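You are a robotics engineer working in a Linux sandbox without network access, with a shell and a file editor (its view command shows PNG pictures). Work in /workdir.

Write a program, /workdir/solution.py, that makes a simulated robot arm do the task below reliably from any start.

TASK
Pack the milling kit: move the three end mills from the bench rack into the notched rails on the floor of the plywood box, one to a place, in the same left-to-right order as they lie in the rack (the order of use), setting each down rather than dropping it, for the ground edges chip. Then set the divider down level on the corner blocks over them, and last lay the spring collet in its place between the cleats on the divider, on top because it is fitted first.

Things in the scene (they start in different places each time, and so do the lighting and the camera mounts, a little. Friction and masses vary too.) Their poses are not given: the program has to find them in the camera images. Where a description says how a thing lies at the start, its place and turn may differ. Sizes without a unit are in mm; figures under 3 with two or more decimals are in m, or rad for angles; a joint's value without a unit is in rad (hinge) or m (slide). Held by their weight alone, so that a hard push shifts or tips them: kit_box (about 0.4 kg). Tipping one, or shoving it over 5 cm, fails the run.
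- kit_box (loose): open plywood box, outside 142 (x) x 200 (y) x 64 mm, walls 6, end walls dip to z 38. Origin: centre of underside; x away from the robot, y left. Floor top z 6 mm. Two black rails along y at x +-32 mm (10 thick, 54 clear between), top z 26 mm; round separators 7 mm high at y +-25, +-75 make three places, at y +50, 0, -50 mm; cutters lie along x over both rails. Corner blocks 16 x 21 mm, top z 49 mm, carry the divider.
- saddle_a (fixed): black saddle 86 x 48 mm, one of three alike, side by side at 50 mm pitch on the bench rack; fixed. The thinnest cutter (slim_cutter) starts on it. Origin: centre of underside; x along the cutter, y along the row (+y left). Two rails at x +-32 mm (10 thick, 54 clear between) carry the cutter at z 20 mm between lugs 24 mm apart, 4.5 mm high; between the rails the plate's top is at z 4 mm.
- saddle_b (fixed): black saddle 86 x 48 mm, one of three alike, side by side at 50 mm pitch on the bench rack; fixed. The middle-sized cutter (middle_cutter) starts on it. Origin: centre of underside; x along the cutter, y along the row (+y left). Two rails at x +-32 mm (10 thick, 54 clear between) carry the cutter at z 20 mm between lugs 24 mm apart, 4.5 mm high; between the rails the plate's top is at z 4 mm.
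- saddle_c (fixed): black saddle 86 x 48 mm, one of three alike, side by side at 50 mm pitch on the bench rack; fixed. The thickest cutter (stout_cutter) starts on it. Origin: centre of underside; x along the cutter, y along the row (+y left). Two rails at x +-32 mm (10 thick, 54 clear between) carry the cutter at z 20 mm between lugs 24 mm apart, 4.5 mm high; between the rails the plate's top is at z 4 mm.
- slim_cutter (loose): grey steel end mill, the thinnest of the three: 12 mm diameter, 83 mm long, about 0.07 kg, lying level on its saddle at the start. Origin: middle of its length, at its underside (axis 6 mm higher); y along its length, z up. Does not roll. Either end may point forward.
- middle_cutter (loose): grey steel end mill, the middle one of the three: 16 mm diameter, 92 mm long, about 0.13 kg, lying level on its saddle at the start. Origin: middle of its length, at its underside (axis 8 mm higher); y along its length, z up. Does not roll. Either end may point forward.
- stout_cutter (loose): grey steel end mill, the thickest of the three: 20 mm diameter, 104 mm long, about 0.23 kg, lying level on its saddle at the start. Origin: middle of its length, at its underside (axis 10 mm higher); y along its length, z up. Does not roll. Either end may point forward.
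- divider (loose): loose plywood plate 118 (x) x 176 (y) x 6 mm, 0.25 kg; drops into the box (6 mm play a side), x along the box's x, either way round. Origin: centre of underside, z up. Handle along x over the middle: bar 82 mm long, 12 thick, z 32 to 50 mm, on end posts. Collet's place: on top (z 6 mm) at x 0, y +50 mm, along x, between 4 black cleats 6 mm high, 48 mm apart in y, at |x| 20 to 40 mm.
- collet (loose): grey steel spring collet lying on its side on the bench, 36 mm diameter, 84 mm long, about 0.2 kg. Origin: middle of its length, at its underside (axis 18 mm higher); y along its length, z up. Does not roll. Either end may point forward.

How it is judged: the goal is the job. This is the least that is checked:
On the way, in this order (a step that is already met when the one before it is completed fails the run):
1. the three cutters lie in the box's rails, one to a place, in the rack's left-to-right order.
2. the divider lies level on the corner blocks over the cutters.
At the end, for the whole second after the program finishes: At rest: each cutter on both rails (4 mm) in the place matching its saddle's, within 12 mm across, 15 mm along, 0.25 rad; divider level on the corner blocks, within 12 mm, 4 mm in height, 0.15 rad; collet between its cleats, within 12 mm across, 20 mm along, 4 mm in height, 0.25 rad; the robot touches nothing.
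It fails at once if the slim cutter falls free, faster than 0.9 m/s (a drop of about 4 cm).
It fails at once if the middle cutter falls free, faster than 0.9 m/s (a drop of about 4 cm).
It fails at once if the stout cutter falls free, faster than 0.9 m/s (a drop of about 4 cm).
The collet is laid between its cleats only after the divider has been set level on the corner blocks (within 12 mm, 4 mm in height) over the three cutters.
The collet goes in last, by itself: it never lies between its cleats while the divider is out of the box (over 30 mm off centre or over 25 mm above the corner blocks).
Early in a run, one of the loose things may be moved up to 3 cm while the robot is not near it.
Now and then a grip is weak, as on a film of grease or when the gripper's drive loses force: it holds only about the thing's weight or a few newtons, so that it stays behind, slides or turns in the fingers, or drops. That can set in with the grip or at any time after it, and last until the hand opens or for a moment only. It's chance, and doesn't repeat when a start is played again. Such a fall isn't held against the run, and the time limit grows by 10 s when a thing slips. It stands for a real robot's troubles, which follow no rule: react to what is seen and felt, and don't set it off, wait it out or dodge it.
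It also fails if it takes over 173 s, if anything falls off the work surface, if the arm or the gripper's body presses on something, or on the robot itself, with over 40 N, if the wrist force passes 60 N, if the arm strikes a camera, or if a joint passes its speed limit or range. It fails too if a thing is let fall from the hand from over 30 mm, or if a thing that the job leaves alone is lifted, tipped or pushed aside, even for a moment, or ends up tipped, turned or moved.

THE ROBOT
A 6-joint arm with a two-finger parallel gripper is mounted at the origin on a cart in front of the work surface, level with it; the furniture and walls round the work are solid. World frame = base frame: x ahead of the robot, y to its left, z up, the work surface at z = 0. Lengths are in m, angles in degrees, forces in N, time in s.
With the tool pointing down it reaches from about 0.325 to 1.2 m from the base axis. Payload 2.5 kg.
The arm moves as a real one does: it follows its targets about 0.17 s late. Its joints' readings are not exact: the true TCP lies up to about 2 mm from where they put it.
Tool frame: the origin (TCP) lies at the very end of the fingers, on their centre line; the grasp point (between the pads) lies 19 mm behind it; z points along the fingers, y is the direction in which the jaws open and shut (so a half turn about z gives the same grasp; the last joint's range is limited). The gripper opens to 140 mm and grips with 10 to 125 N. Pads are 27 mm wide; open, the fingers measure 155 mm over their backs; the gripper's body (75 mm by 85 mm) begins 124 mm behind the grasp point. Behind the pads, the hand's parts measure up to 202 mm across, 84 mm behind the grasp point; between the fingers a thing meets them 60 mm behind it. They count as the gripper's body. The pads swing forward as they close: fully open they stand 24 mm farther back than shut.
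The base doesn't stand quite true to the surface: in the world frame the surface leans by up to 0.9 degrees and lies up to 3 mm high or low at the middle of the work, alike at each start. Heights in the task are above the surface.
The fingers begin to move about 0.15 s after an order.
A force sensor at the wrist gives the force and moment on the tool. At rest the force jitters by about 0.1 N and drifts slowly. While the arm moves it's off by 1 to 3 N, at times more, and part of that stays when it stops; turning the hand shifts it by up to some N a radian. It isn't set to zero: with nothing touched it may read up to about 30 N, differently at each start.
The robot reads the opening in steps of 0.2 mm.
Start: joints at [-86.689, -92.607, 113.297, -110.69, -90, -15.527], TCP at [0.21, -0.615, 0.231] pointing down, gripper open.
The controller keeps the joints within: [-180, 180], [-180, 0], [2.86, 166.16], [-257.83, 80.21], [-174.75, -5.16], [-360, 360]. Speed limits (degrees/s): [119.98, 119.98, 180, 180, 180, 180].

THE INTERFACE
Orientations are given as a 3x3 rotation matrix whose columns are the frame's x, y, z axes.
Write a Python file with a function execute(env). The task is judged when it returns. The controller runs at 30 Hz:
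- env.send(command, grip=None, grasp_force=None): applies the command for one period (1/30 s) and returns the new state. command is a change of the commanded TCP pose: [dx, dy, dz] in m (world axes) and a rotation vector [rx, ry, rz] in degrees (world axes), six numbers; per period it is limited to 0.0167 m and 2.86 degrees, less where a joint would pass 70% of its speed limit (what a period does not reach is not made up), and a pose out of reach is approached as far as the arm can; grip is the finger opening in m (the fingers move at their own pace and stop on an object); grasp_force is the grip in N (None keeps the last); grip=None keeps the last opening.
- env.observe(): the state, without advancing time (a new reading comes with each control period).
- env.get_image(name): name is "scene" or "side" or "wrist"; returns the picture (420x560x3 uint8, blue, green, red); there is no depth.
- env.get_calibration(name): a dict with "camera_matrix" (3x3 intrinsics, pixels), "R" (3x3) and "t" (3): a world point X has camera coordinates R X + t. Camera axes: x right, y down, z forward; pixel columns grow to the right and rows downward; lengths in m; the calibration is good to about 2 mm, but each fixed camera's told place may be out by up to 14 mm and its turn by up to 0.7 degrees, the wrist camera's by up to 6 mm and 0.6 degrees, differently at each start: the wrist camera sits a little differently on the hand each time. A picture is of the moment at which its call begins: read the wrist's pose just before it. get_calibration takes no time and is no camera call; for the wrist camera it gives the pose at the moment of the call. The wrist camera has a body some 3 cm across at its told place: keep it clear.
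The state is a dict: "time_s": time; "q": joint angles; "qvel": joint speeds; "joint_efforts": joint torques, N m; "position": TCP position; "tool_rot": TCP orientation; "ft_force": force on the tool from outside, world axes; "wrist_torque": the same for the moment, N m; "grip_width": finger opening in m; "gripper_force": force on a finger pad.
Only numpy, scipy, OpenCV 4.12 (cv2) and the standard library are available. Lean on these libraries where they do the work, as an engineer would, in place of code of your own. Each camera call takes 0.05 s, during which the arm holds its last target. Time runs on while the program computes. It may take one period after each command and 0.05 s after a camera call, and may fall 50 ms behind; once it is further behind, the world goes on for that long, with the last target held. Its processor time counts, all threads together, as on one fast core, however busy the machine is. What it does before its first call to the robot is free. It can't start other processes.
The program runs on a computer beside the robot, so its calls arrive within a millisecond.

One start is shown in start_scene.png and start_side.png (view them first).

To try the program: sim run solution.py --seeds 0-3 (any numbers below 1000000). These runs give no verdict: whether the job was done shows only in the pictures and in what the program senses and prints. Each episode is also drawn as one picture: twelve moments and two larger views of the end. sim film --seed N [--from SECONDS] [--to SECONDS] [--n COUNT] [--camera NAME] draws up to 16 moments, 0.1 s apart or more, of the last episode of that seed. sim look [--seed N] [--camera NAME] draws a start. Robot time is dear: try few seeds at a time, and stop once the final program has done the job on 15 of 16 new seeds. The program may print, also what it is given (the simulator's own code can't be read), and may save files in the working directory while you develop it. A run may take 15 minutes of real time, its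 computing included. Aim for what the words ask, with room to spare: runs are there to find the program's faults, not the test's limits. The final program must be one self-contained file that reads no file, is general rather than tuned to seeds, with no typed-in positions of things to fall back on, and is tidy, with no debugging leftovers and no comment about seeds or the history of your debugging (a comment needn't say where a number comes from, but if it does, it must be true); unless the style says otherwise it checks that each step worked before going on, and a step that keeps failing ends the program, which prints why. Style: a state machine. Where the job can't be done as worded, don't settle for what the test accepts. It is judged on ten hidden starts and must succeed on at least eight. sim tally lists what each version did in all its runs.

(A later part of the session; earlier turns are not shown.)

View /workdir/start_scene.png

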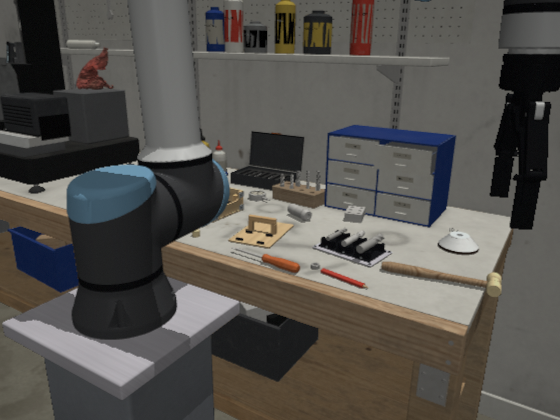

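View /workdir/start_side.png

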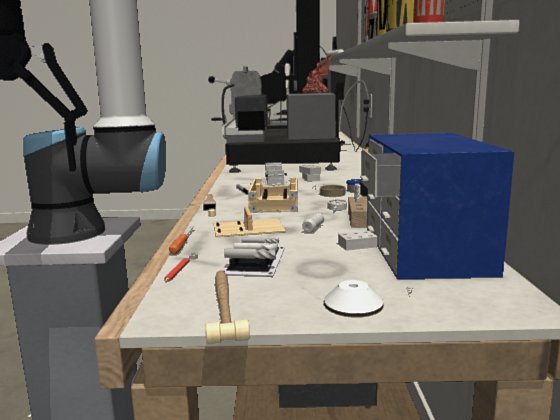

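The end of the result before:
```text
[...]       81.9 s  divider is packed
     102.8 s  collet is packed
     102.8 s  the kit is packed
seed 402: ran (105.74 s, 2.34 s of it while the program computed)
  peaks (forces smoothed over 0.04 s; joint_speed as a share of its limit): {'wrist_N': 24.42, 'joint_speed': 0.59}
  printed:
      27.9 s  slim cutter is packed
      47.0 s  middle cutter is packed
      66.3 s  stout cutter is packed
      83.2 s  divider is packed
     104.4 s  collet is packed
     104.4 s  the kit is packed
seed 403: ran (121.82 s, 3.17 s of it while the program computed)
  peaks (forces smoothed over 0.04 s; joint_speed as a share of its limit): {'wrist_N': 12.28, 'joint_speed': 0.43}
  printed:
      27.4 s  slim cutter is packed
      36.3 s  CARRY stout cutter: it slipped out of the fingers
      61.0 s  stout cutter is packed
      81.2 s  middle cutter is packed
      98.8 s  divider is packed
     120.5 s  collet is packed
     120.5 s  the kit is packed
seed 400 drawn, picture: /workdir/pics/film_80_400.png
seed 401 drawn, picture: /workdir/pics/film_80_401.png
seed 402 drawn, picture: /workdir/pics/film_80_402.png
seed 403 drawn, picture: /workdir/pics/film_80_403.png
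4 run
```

```bash
cd /workdir && sim run solution.py --seeds 404-409
```

```text
seed 404: ran (106.42 s, 3.66 s of it while the program computed)
  peaks (forces smoothed over 0.04 s; joint_speed as a share of its limit): {'wrist_N': 10.4, 'joint_speed': 0.55}
  printed:
      27.4 s  stout cutter is packed
      46.7 s  middle cutter is packed
      66.8 s  slim cutter is packed
      83.6 s  divider is packed
     105.1 s  collet is packed
     105.1 s  the kit is packed
seed 405: ran (100.63 s, 2.1 s of it while the program computed)
  peaks (forces smoothed over 0.04 s; joint_speed as a share of its limit): {'wrist_N': 12.29, 'joint_speed': 0.53}
  printed:
      26.9 s  middle cutter is packed
      45.1 s  slim cutter is packed
      63.7 s  stout cutter is packed
      80.4 s  divider is packed
      99.3 s  collet is packed
      99.3 s  the kit is packed
seed 406: ran (105.9 s, 1.83 s of it while the program computed)
  peaks (forces smoothed over 0.04 s; joint_speed as a share of its limit): {'wrist_N': 8.64, 'joint_speed': 0.43}
  printed:
      26.4 s  middle cutter is packed
      45.4 s  slim cutter gave way in the fingers as it was set down
      47.4 s  slim cutter is packed
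      68.0 s  stout cutter is packed
      85.0 s  divider is packed
     104.5 s  collet is packed
     104.5 s  the kit is packed
seed 407: ran (102.76 s, 2.56 s of it while the program computed)
  peaks (forces smoothed over 0.04 s; joint_speed as a share of its limit): {'wrist_N': 9.08, 'joint_speed': 0.55}
  printed:
      27.4 s  slim cutter is packed
      45.6 s  middle cutter is packed
      64.5 s  stout cutter is packed
      81.7 s  divider is packed
     101.4 s  collet is packed
     101.4 s  the kit is packed
seed 408: ran (118.98 s, 3.3 s of it while the program computed)
  peaks (forces smoothed over 0.04 s; joint_speed as a share of its limit): {'wrist_N': 10.09, 'joint_speed': 0.54}
  printed:
      15.5 s  CARRY stout cutter: it slipped out of the fingers
      39.4 s  stout cutter is packed
      59.6 s  middle cutter is packed
      80.6 s  slim cutter is packed
      97.5 s  divider is packed
     117.6 s  collet is packed
     117.6 s  the kit is packed
seed 409: ran (108.95 s, 2.82 s of it while the program computed)
  peaks (forces smoothed over 0.04 s; joint_speed as a share of its limit): {'wrist_N': 10.65, 'joint_speed': 0.44}
  printed:
      26.9 s  stout cutter is packed
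      46.2 s  slim cutter is packed
      66.0 s  middle cutter is packed
      83.0 s  divider is packed
     107.6 s  collet is packed
     107.6 s  the kit is packed
seed 404 drawn, picture: /workdir/pics/film_86_404.png
seed 405 drawn, picture: /workdir/pics/film_86_405.png
seed 406 drawn, picture: /workdir/pics/film_86_406.png
seed 407 drawn, picture: /workdir/pics/film_86_407.png
seed 408 drawn, picture: /workdir/pics/film_86_408.png
seed 409 drawn, picture: /workdir/pics/film_86_409.png
6 run
```

```bash
cd /workdir && sim run solution.py --seeds 410-415
```

```text
seed 410: ran (121.22 s, 2.49 s of it while the program computed)
  peaks (forces smoothed over 0.04 s; joint_speed as a share of its limit): {'wrist_N': 9.89, 'joint_speed': 0.56}
  printed:
      25.8 s  slim cutter is packed
      45.0 s  middle cutter is packed
      64.6 s  stout cutter is packed
      73.3 s  CARRY divider: it slipped out of the fingers
      99.2 s  divider is packed
     119.9 s  collet is packed
     119.9 s  the kit is packed
seed 411: ran (102.43 s, 1.87 s of it while the program computed)
  peaks (forces smoothed over 0.04 s; joint_speed as a share of its limit): {'wrist_N': 14.48, 'joint_speed': 0.6}
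  printed:
      27.1 s  slim cutter is packed
      45.6 s  stout cutter is packed
      64.9 s  middle cutter is packed
      81.9 s  divider is packed
     101.1 s  collet is packed
     101.1 s  the kit is packed
seed 412: ran (120.0 s, 2.95 s of it while the program computed)
  peaks (forces smoothed over 0.04 s; joint_speed as a share of its limit): {'wrist_N': 15.6, 'joint_speed': 0.43}
  printed:
      26.4 s  middle cutter is packed
      46.7 s  slim cutter is packed
      56.0 s  CARRY stout cutter: it slipped out of the fingers
      81.7 s  stout cutter is packed
      99.4 s  divider is packed
     118.7 s  collet is packed
     118.7 s  the kit is packed
seed 413: ran (105.37 s, 2.94 s of it while the program computed)
  peaks (forces smoothed over 0.04 s; joint_speed as a share of its limit): {'wrist_N': 13.41, 'joint_speed': 0.44}
  printed:
      27.9 s  stout cutter is packed
      46.5 s  slim cutter is packed
      65.5 s  middle cutter is packed
      82.3 s  divider is packed
     104.0 s  collet is packed
     104.0 s  the kit is packed
seed 414: ran (100.66 s, 1.93 s of it while the program computed)
  peaks (forces smoothed over 0.04 s; joint_speed as a share of its limit): {'wrist_N': 11.82, 'joint_speed': 0.43}
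  printed:
      25.6 s  stout cutter is packed
      44.3 s  slim cutter is packed
      63.6 s  middle cutter is packed
      80.6 s  divider is packed
      99.3 s  collet is packed
      99.3 s  the kit is packed
seed 415: ran (106.59 s, 2.12 s of it while the program computed)
  peaks (forces smoothed over 0.04 s; joint_speed as a share of its limit): {'wrist_N': 10.21, 'joint_speed': 0.57}
  printed:
      26.3 s  stout cutter is packed
      46.0 s  slim cutter is packed
      66.0 s  middle cutter is packed
      83.3 s  divider is packed
     105.2 s  collet is packed
     105.2 s  the kit is packed
seed 410 drawn, picture: /workdir/pics/film_92_410.png
seed 411 drawn, picture: /workdir/pics/film_92_411.png
seed 412 drawn, picture: /workdir/pics/film_92_412.png
seed 413 drawn, picture: /workdir/pics/film_92_413.png
seed 414 drawn, picture: /workdir/pics/film_92_414.png
seed 415 drawn, picture: /workdir/pics/film_92_415.png
6 run
```

```bash
cd /workdir && python3 - <<'E'
import cv2,glob,numpy as np
ims=[]
for s in range(400,416):
    f=sorted(glob.glob(f'pics/film_*_{s}.png'))[-1]
    im=cv2.imread(f)[675:,:600].copy(); im=cv2.resize(im,(440,330)); cv2.putText(im,str(s),(5,320),0,0.9,(0,255,255),2); ims.append(im)
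cv2.imwrite('pics/ends.png',np.vstack([np.hstack(ims[i:i+4]) for i in range(0,16,4)]))
E
sim film --seed 400 --from 66.7 --to 66.9 --n 1 --camera wrist
```

View /workdir/pics/ends.png

```text
picture: /workdir/pics/part_4_400.png
```

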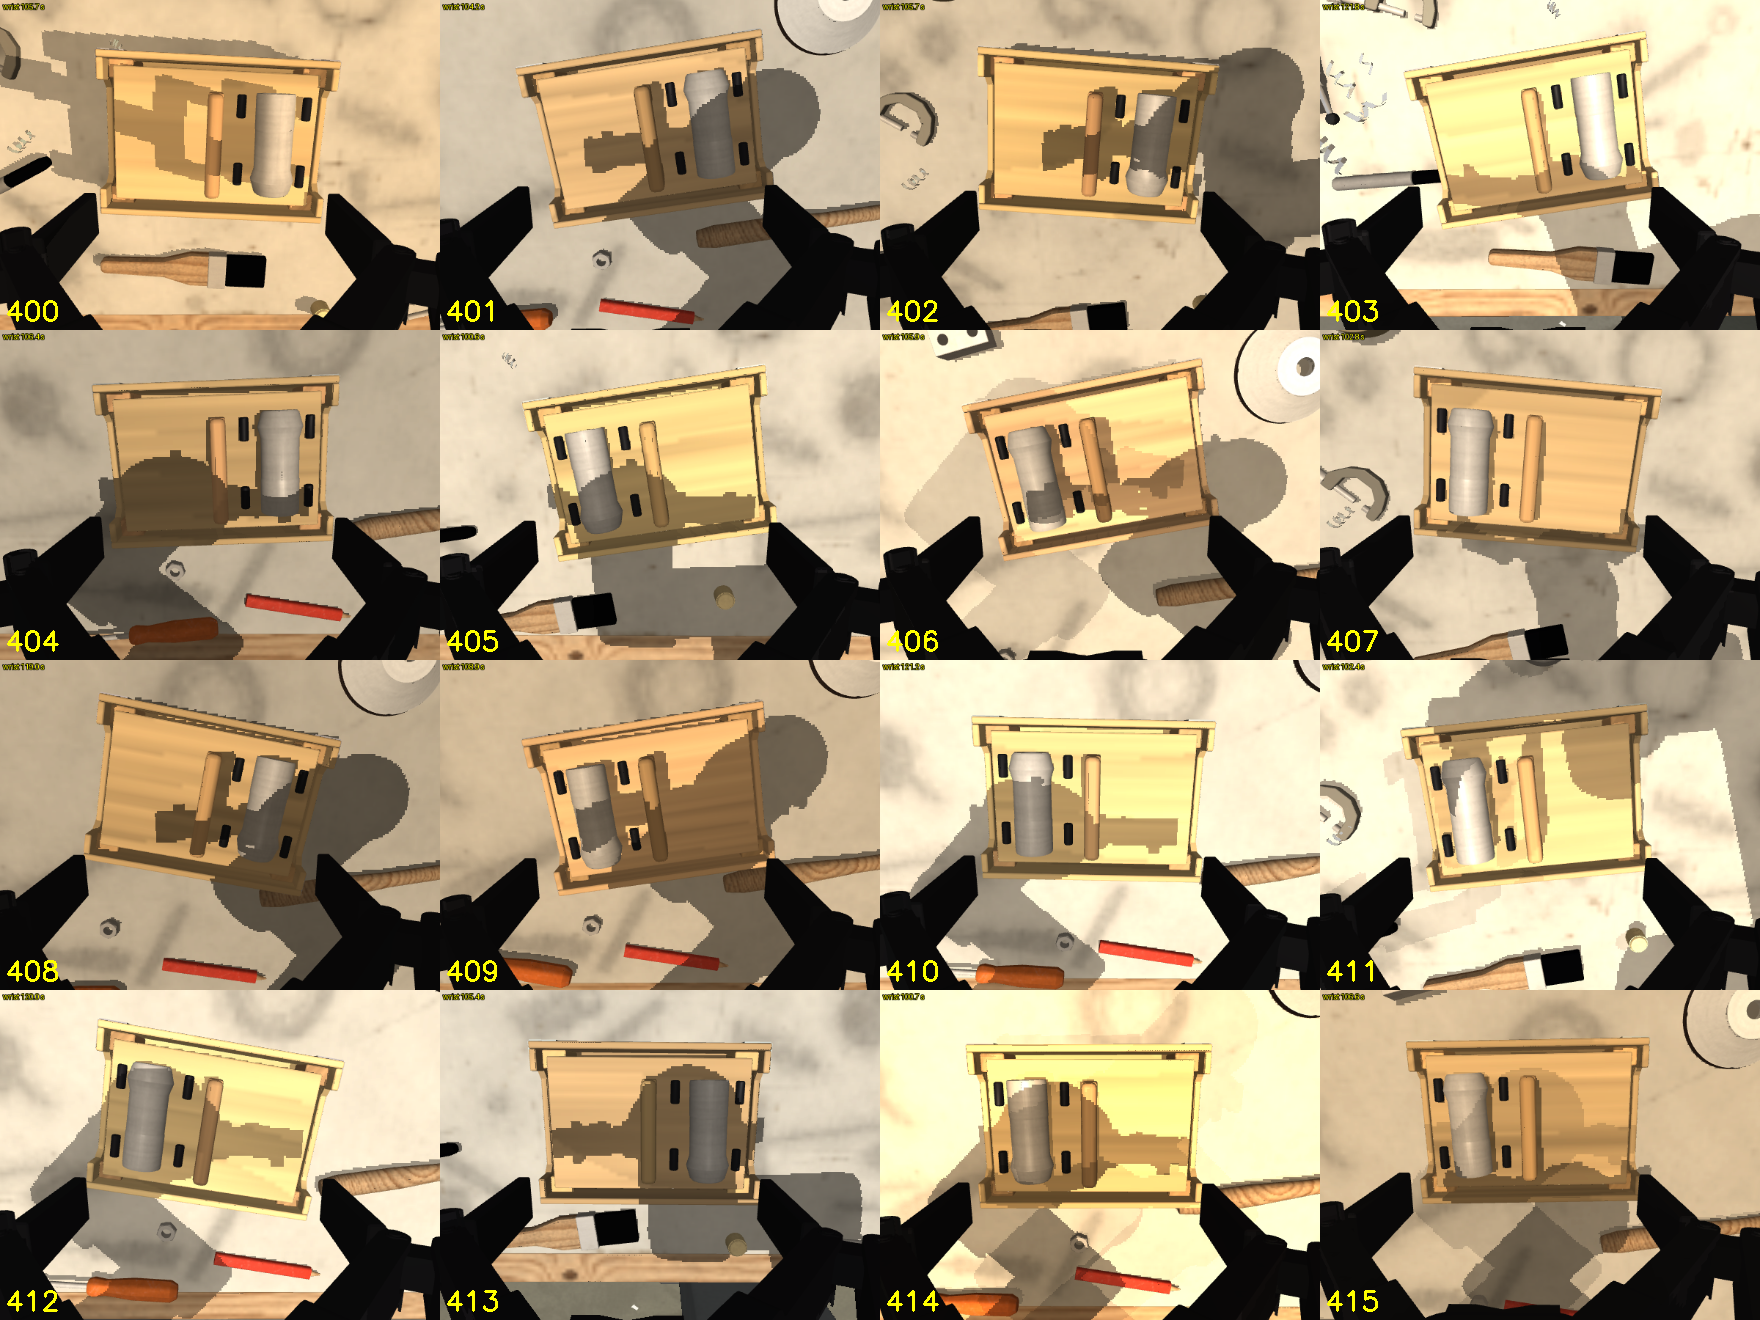

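```bash
cd /workdir && python3 - <<'E'
import subprocess,cv2,numpy as np
T={400:66.9,401:64.7,402:66.3,403:81.2,404:66.8,405:63.7,406:68.0,407:64.5,408:80.6,409:66.0,410:64.6,411:64.9,412:81.7,413:65.5,414:63.6,415:66.0}
def f(s,t):
    o=subprocess.run(f'sim film --seed {s} --from {t:.1f} --to {t+.1:.1f} --n 1 --camera wrist',shell=True,capture_output=True,text=True).stdout
    return cv2.imread(o.split('picture:')[1].strip())
ims=[]
for s,t in T.items():
    a,b=f(s,10.2),f(s,t-.2)
    if s==400: print(a.shape)
    h=a.shape[0]; w=h*4//3
    p=np.hstack([cv2.resize(x[:,:w],(400,300))[:240,50:350] for x in (a,b)]); cv2.putText(p,str(s),(5,232),0,0.8,(0,255,255),2); ims.append(p)
ims+= [ims[0]*0]*2
cv2.imwrite('pics/order.png',np.vstack([np.hstack(ims[i:i+3]) for i in range(0,18,3)]))
E
sim tally | tail -25
```

View /workdir/pics/order.png

```text
(450, 1200, 3)
versions 1-19: 51 runs
version 20, dev/run.py: 2 runs, on seeds 200,205; peak wrist force 1 N, highest fall 0 mm, largest shift of a thing to be left alone 0 mm
version 21, solution.py: 10 runs, on seeds 200,205,300-307; peak wrist force 29 N, highest fall 0 mm, largest shift of a thing to be left alone 0 mm
version 22, dev/run.py: 2 runs, on seeds 300-301; peak wrist force 7 N, highest fall 0 mm, largest shift of a thing to be left alone 0 mm
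version 23, dev/run.py: 1 runs, on seeds 305; peak wrist force 1 N, highest fall 0 mm, largest shift of a thing to be left alone 0 mm
version 24, dev/run.py: 2 runs, on seeds 300-301; peak wrist force 14 N, highest fall 0 mm, largest shift of a thing to be left alone 0 mm
version 25, dev/run.py: 1 runs, on seeds 305; peak wrist force 28 N, highest fall 0 mm, largest shift of a thing to be left alone 0 mm
version 26, dev/run.py: 1 runs, on seeds 305; peak wrist force 29 N, highest fall 0 mm, largest shift of a thing to be left alone 0 mm
version 27, dev/run.py: 1 runs, on seeds 305; peak wrist force 50 N, highest fall 0 mm, largest shift of a thing to be left alone 0 mm
version 28, dev/run.py: 2 runs, on seeds 109,305; peak wrist force 44 N, highest fall 0 mm, largest shift of a thing to be left alone 0 mm
version 29, dev/run.py: 2 runs, on seeds 109,305; peak wrist force 44 N, highest fall 0 mm, largest shift of a thing to be left alone 0 mm
version 30, dev/run.py: 1 runs, on seeds 305; peak wrist force 51 N, highest fall 0 mm, largest shift of a thing to be left alone 0 mm
version 31, solution.py as it stands: 16 runs, on seeds 400-415; peak wrist force 24 N, highest fall 601 mm, largest shift of a thing to be left alone 871 mm
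```

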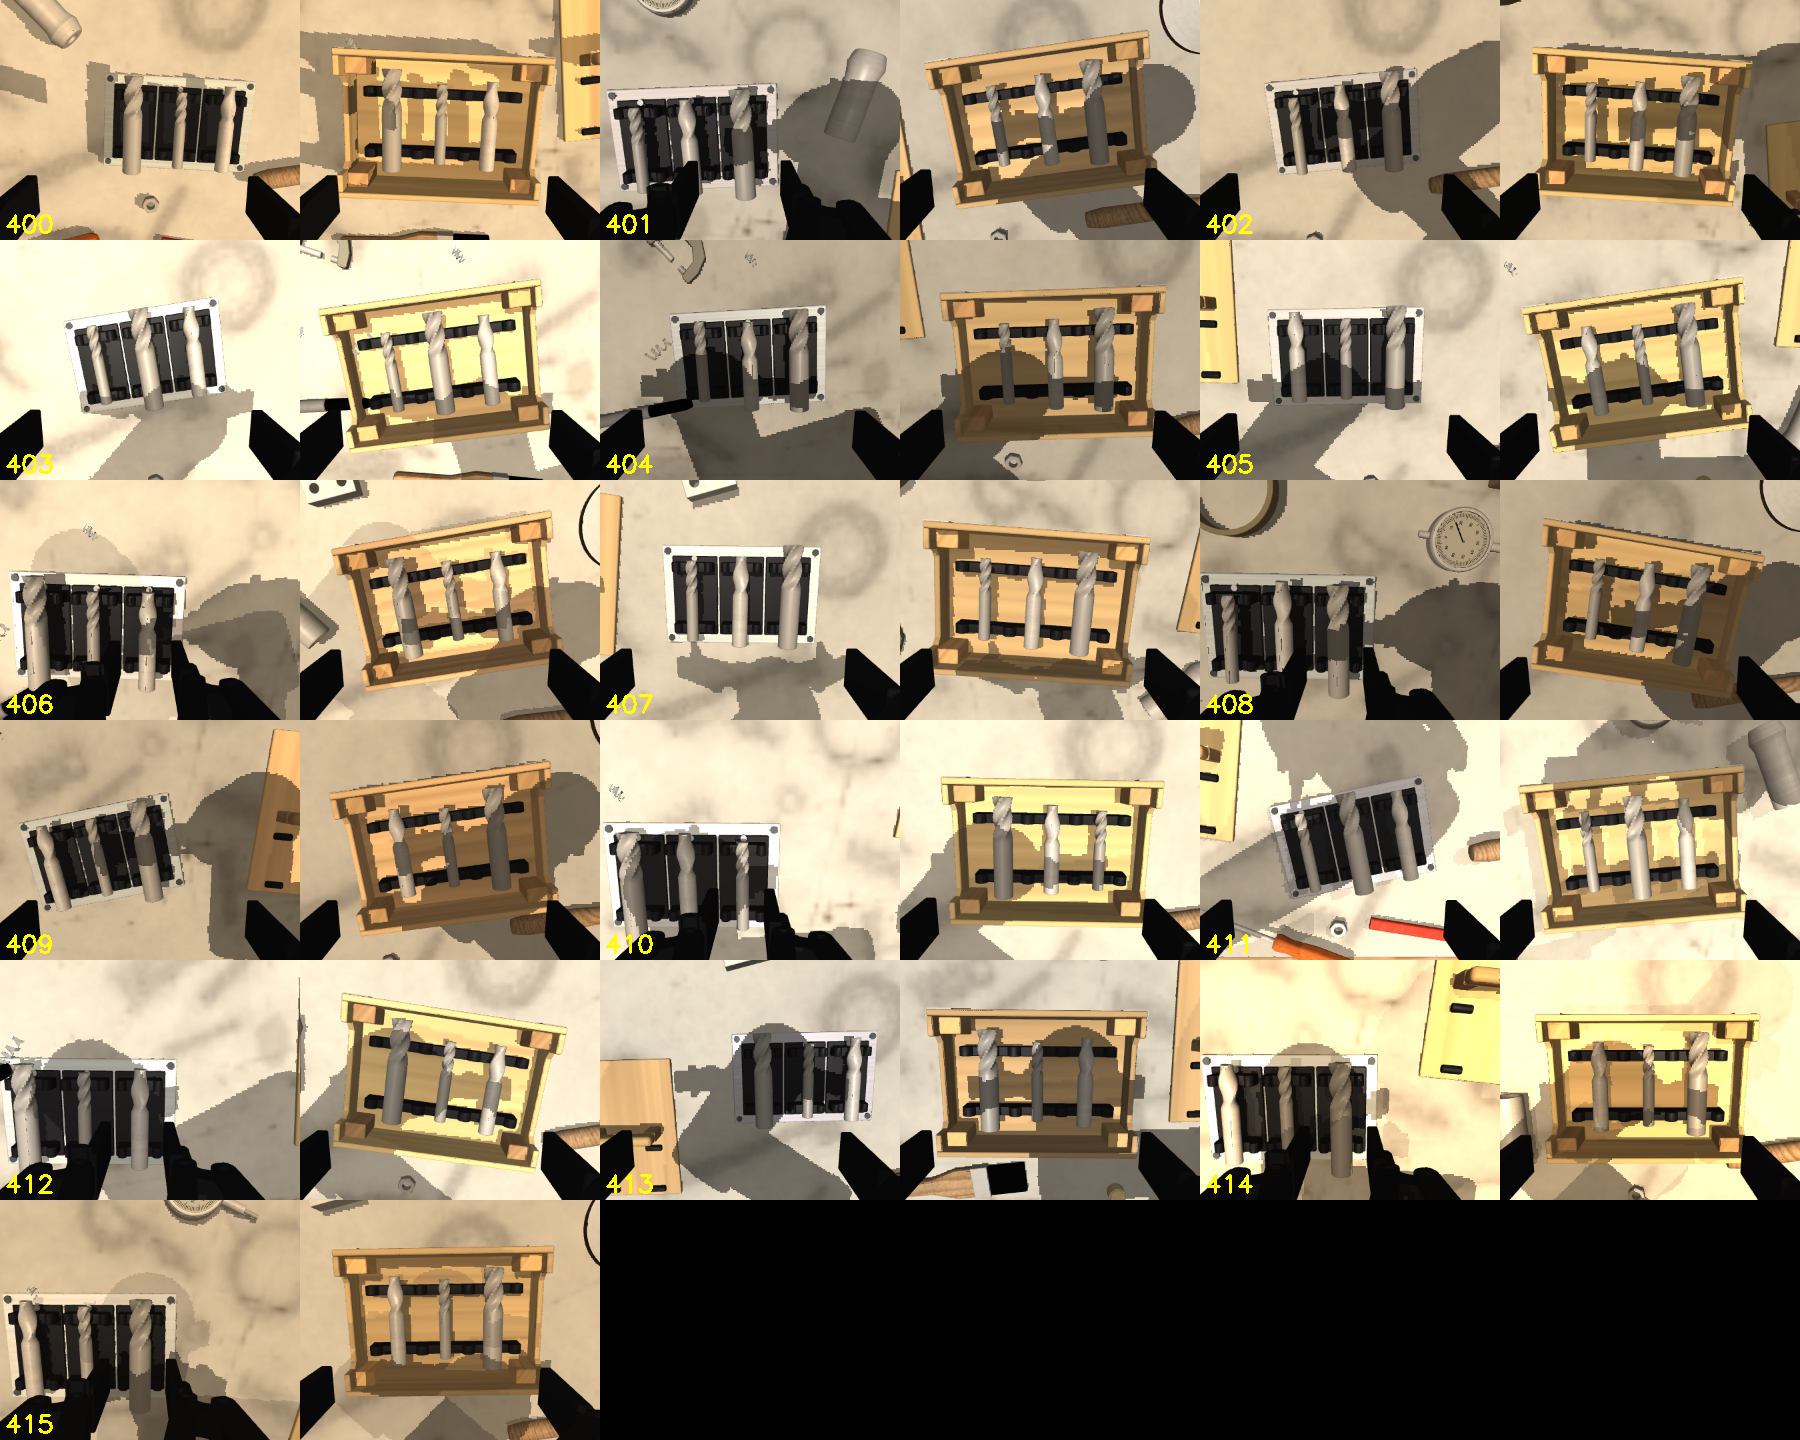

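Call bash:
```json
{"restart": true}
```

```bash
cd /workdir && md5sum solution.py; timeout 20 sim tally --help 2>&1 | head -20; timeout 20 sim tally | cut -c1-220 | head -8; timeout 60 python3 - <<'E'
import cv2,glob,numpy as np
for part,seeds in enumerate((range(400,408),range(408,416))):
    ims=[]
    for s in seeds:
        im=cv2.imread(sorted(glob.glob(f'pics/film_*_{s}.png'))[-1])
        p=np.hstack([cv2.resize(x,(480,360),interpolation=cv2.INTER_CUBIC) for x in (im[:225,:300],im[450:675,900:])])
        cv2.putText(p,str(s),(5,350),0,0.9,(0,255,255),2); ims.append(p)
    cv2.imwrite(f'pics/se{part}.png',np.vstack([np.hstack(ims[i:i+2]) for i in range(0,8,2)]))
E
```

View /workdir/pics/se0.png

View /workdir/pics/se1.png

```text
bb3196e4602df8faeaa43da293d93df3  solution.py
usage: sim tally [-h] [program]

positional arguments:
  program

options:
  -h, --help  show this help message and exit
versions 1-19: 51 runs
version 20, dev/run.py: 2 runs, on seeds 200,205; peak wrist force 1 N, highest fall 0 mm, largest shift of a thing to be left alone 0 mm
version 21, solution.py: 10 runs, on seeds 200,205,300-307; peak wrist force 29 N, highest fall 0 mm, largest shift of a thing to be left alone 0 mm
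version 22, dev/run.py: 2 runs, on seeds 300-301; peak wrist force 7 N, highest fall 0 mm, largest shift of a thing to be left alone 0 mm
version 23, dev/run.py: 1 runs, on seeds 305; peak wrist force 1 N, highest fall 0 mm, largest shift of a thing to be left alone 0 mm
version 24, dev/run.py: 2 runs, on seeds 300-301; peak wrist force 14 N, highest fall 0 mm, largest shift of a thing to be left alone 0 mm
version 25, dev/run.py: 1 runs, on seeds 305; peak wrist force 28 N, highest fall 0 mm, largest shift of a thing to be left alone 0 mm
version 26, dev/run.py: 1 runs, on seeds 305; peak wrist force 29 N, highest fall 0 mm, largest shift of a thing to be left alone 0 mm
```

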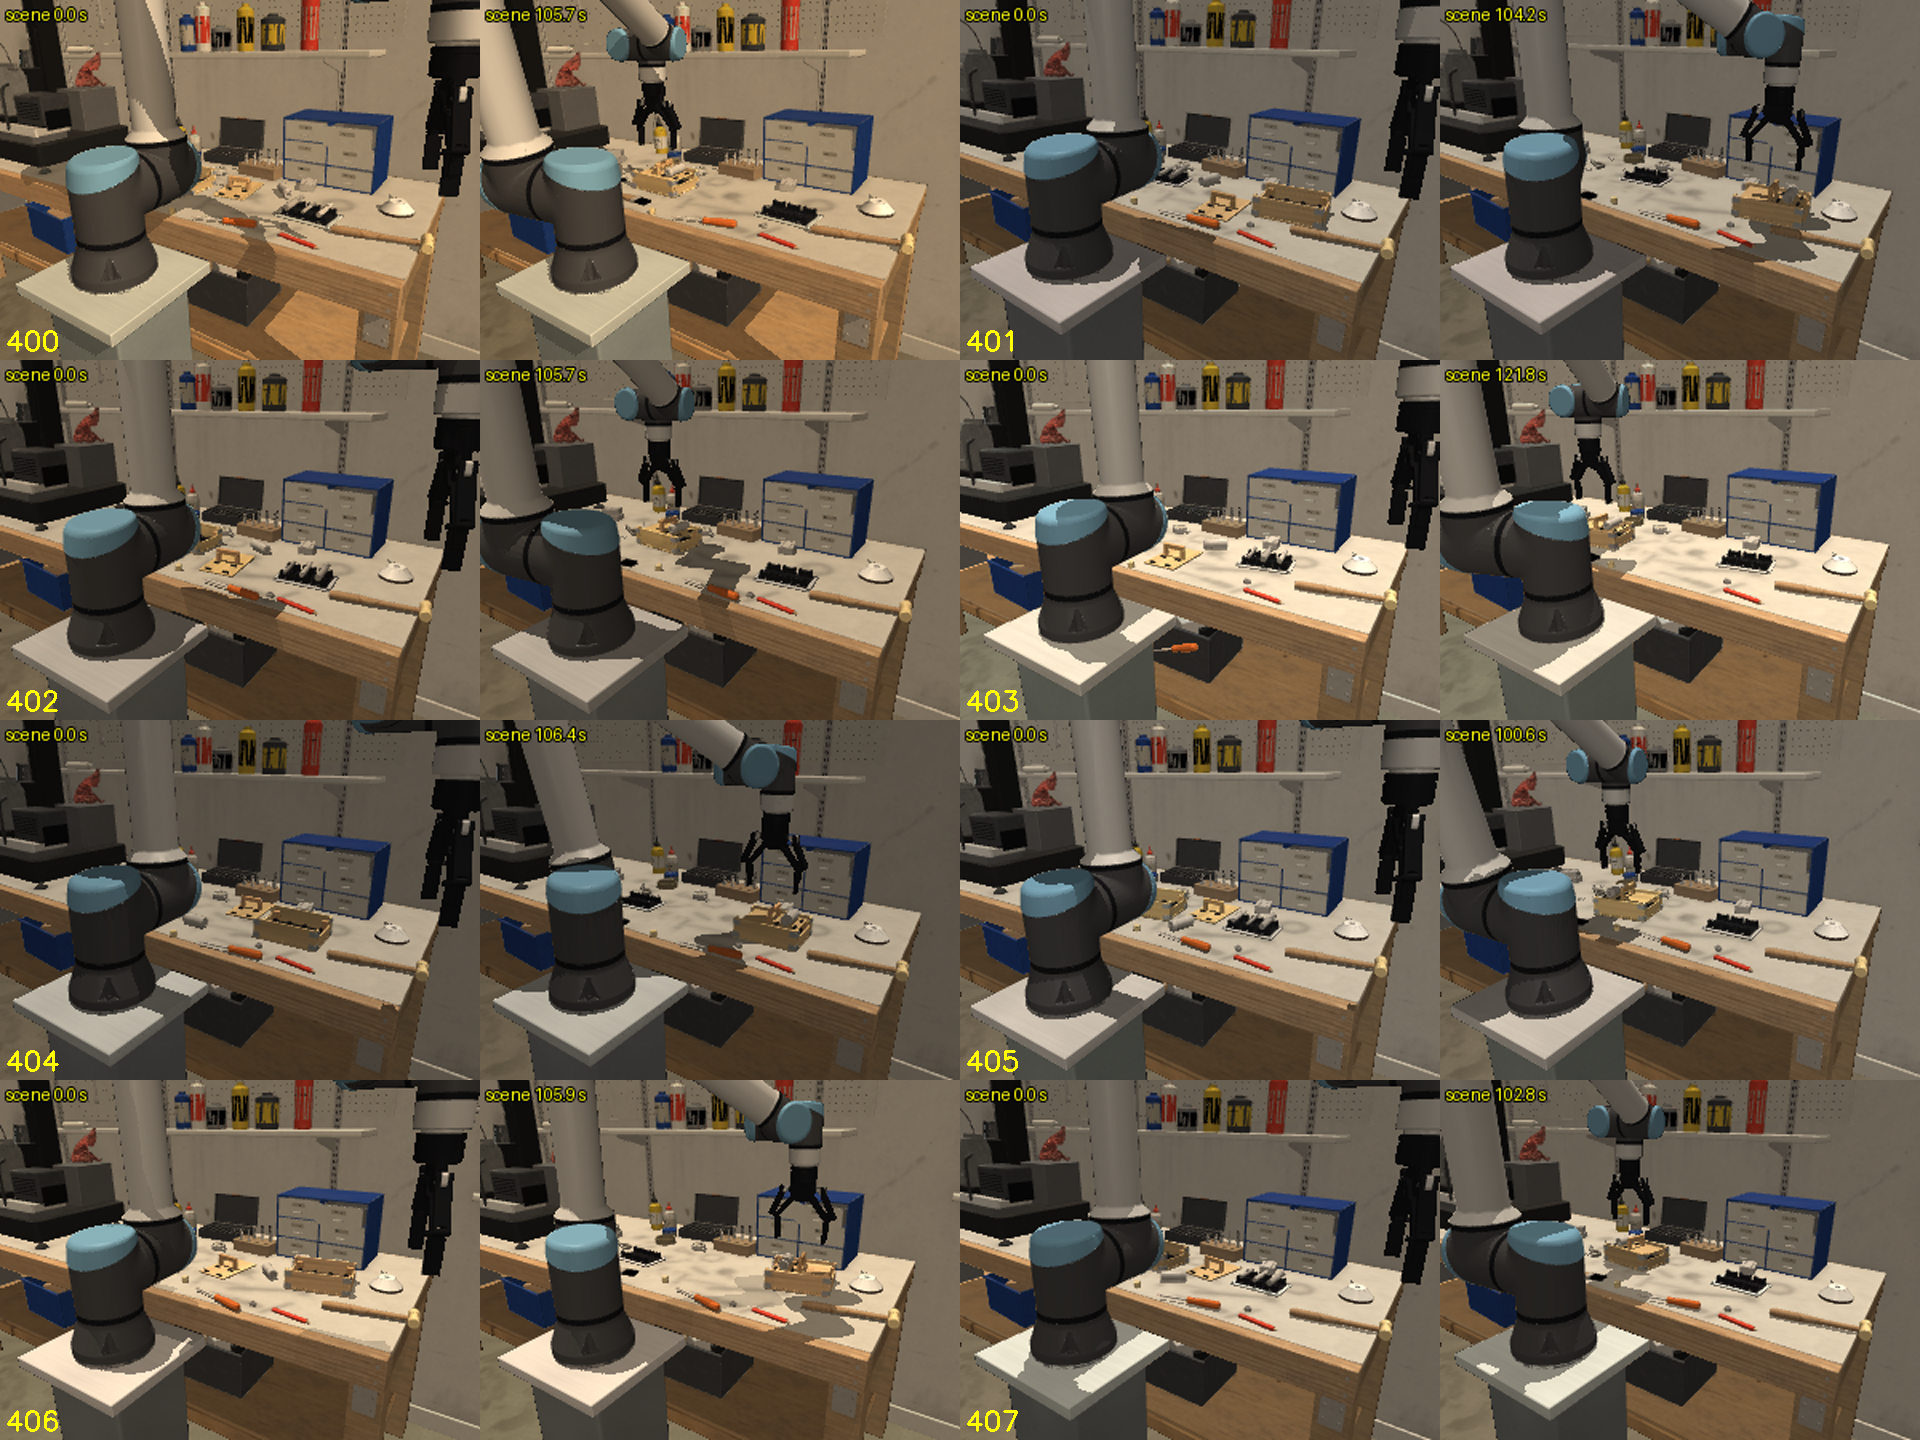

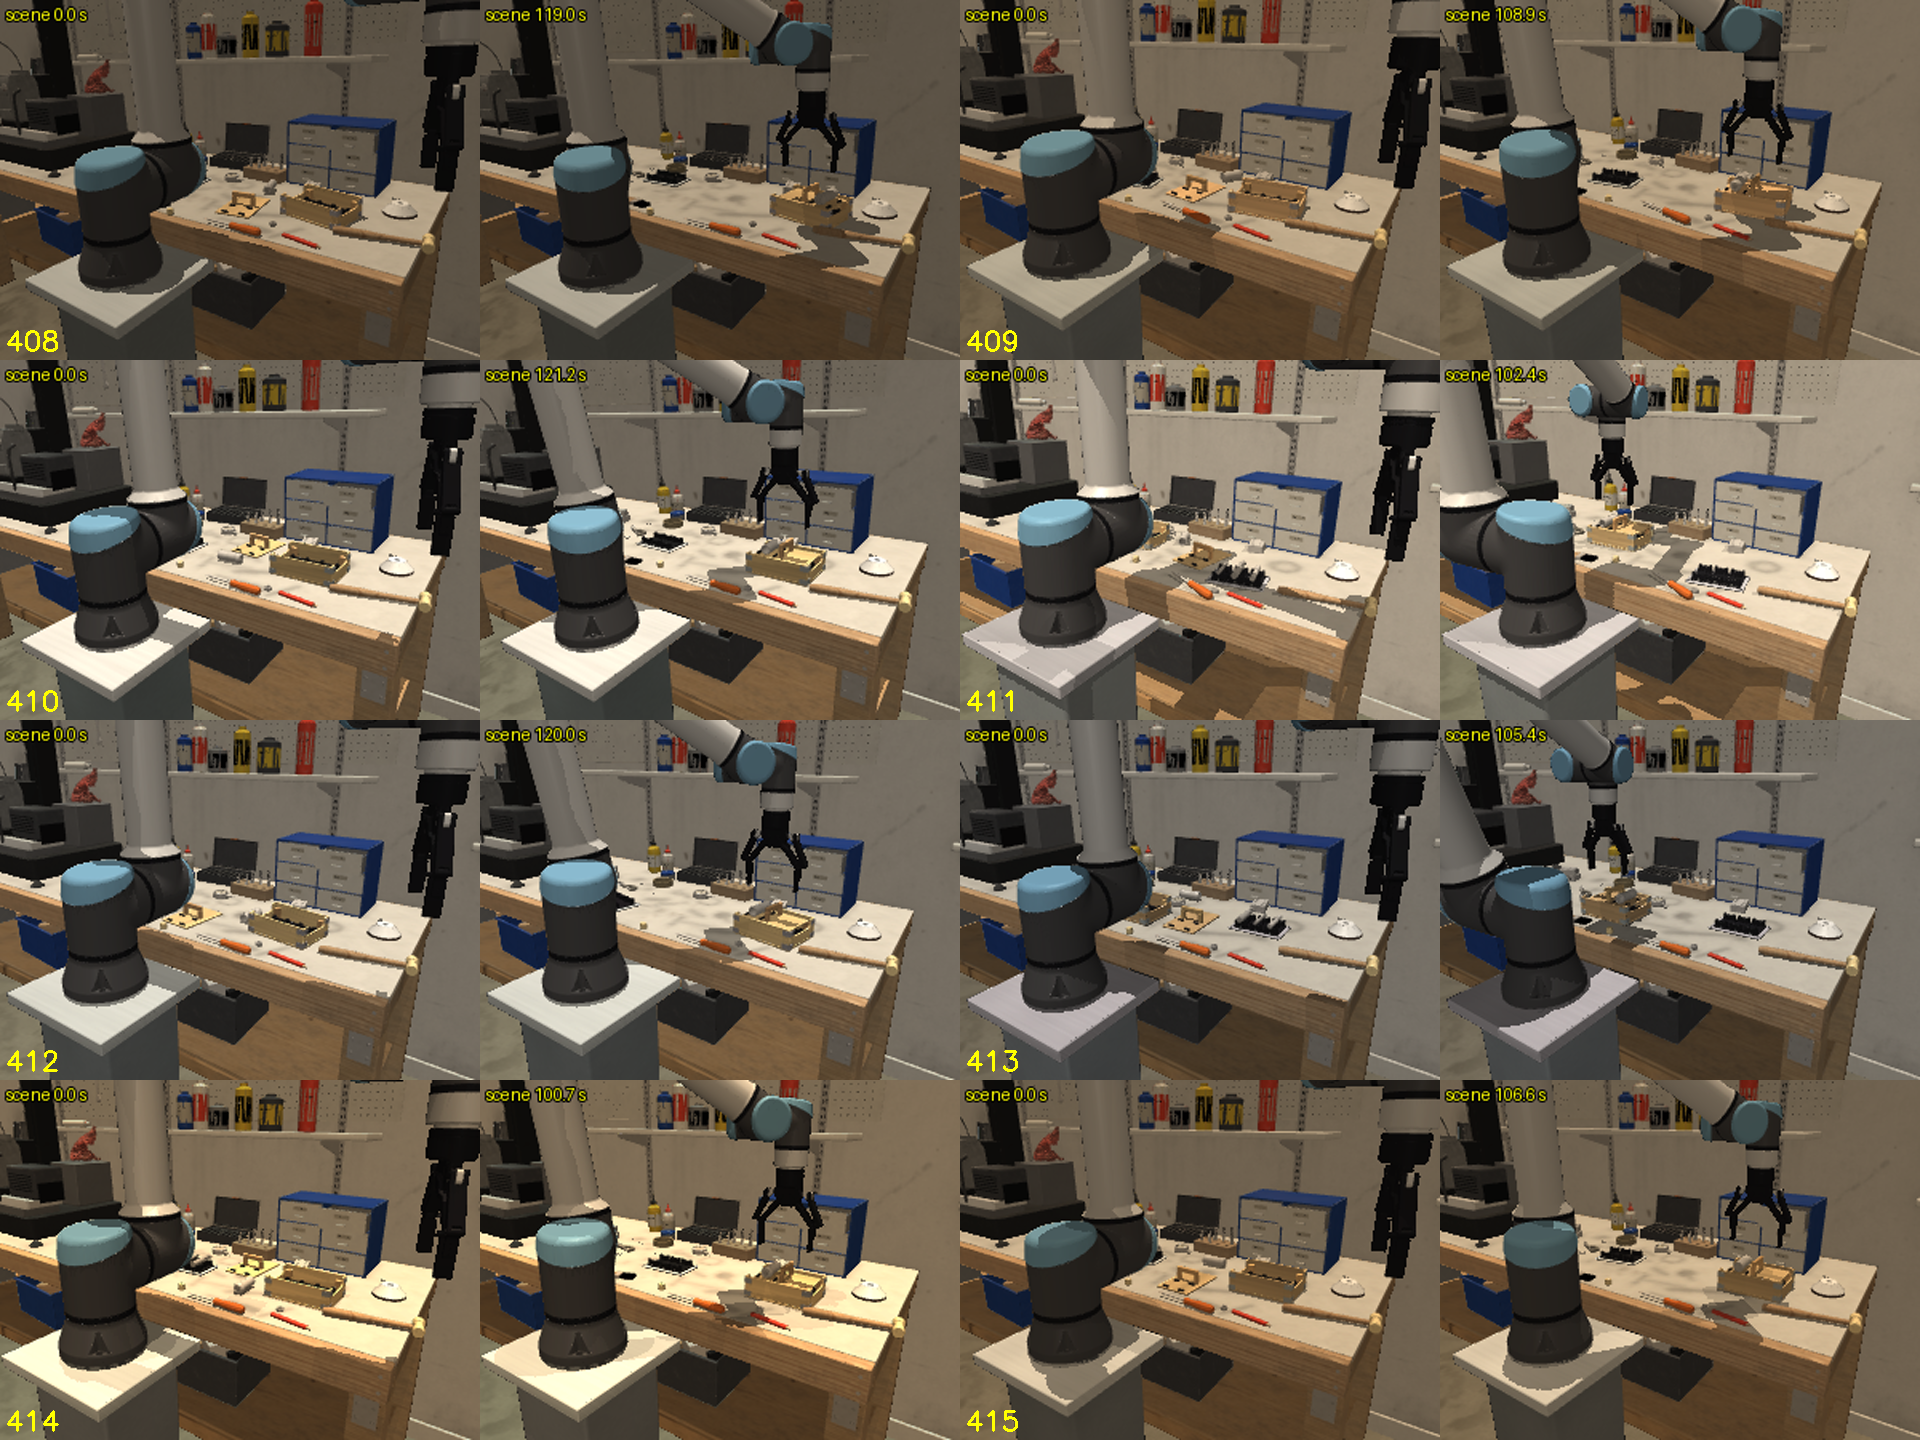

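```bash
cd /workdir && cat > dev/still.py <<'E'
def execute(env):
    for _ in range(45):
        env.send([0] * 6)
E
timeout 120 sim run dev/still.py --seeds 403; timeout 20 sim tally | tail -2; timeout 20 sim tally solution.py | cut -c1-200 | tail -12; python3 -m py_compile solution.py && md5sum solution.py; grep -n -i "seed\|dbg\|debug\|open(" solution.py; wc -l solution.py
```

```text
seed 403: ran (2.8 s)
  peaks (forces smoothed over 0.04 s; joint_speed as a share of its limit): {'wrist_N': 0.03, 'joint_speed': 0.0}
seed 403 drawn, picture: /workdir/pics/film_93_403.png
1 run
version 31, solution.py as it stands: 16 runs, on seeds 400-415; peak wrist force 24 N, highest fall 601 mm, largest shift of a thing to be left alone 871 mm
version 32, dev/still.py: 1 runs, on seeds 403; peak wrist force 0 N, highest fall 601 mm, largest shift of a thing to be left alone 871 mm
version 21, solution.py: 10 runs, on seeds 200,205,300-307; peak wrist force 29 N, highest fall 0 mm, largest shift of a thing to be left alone 0 mm
version 22, dev/run.py: 2 runs, on seeds 300-301; peak wrist force 7 N, highest fall 0 mm, largest shift of a thing to be left alone 0 mm
version 23, dev/run.py: 1 runs, on seeds 305; peak wrist force 1 N, highest fall 0 mm, largest shift of a thing to be left alone 0 mm
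version 24, dev/run.py: 2 runs, on seeds 300-301; peak wrist force 14 N, highest fall 0 mm, largest shift of a thing to be left alone 0 mm
version 25, dev/run.py: 1 runs, on seeds 305; peak wrist force 28 N, highest fall 0 mm, largest shift of a thing to be left alone 0 mm
version 26, dev/run.py: 1 runs, on seeds 305; peak wrist force 29 N, highest fall 0 mm, largest shift of a thing to be left alone 0 mm
version 27, dev/run.py: 1 runs, on seeds 305; peak wrist force 50 N, highest fall 0 mm, largest shift of a thing to be left alone 0 mm
version 28, dev/run.py: 2 runs, on seeds 109,305; peak wrist force 44 N, highest fall 0 mm, largest shift of a thing to be left alone 0 mm
version 29, dev/run.py: 2 runs, on seeds 109,305; peak wrist force 44 N, highest fall 0 mm, largest shift of a thing to be left alone 0 mm
version 30, dev/run.py: 1 runs, on seeds 305; peak wrist force 51 N, highest fall 0 mm, largest shift of a thing to be left alone 0 mm
version 31, solution.py as it stands: 16 runs, on seeds 400-415; peak wrist force 24 N, highest fall 601 mm, largest shift of a thing to be left alone 871 mm
version 32, dev/still.py: 1 runs, on seeds 403; peak wrist force 0 N, highest fall 601 mm, largest shift of a thing to be left alone 871 mm
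bb3196e4602df8faeaa43da293d93df3  solution.py
1097 solution.py
```

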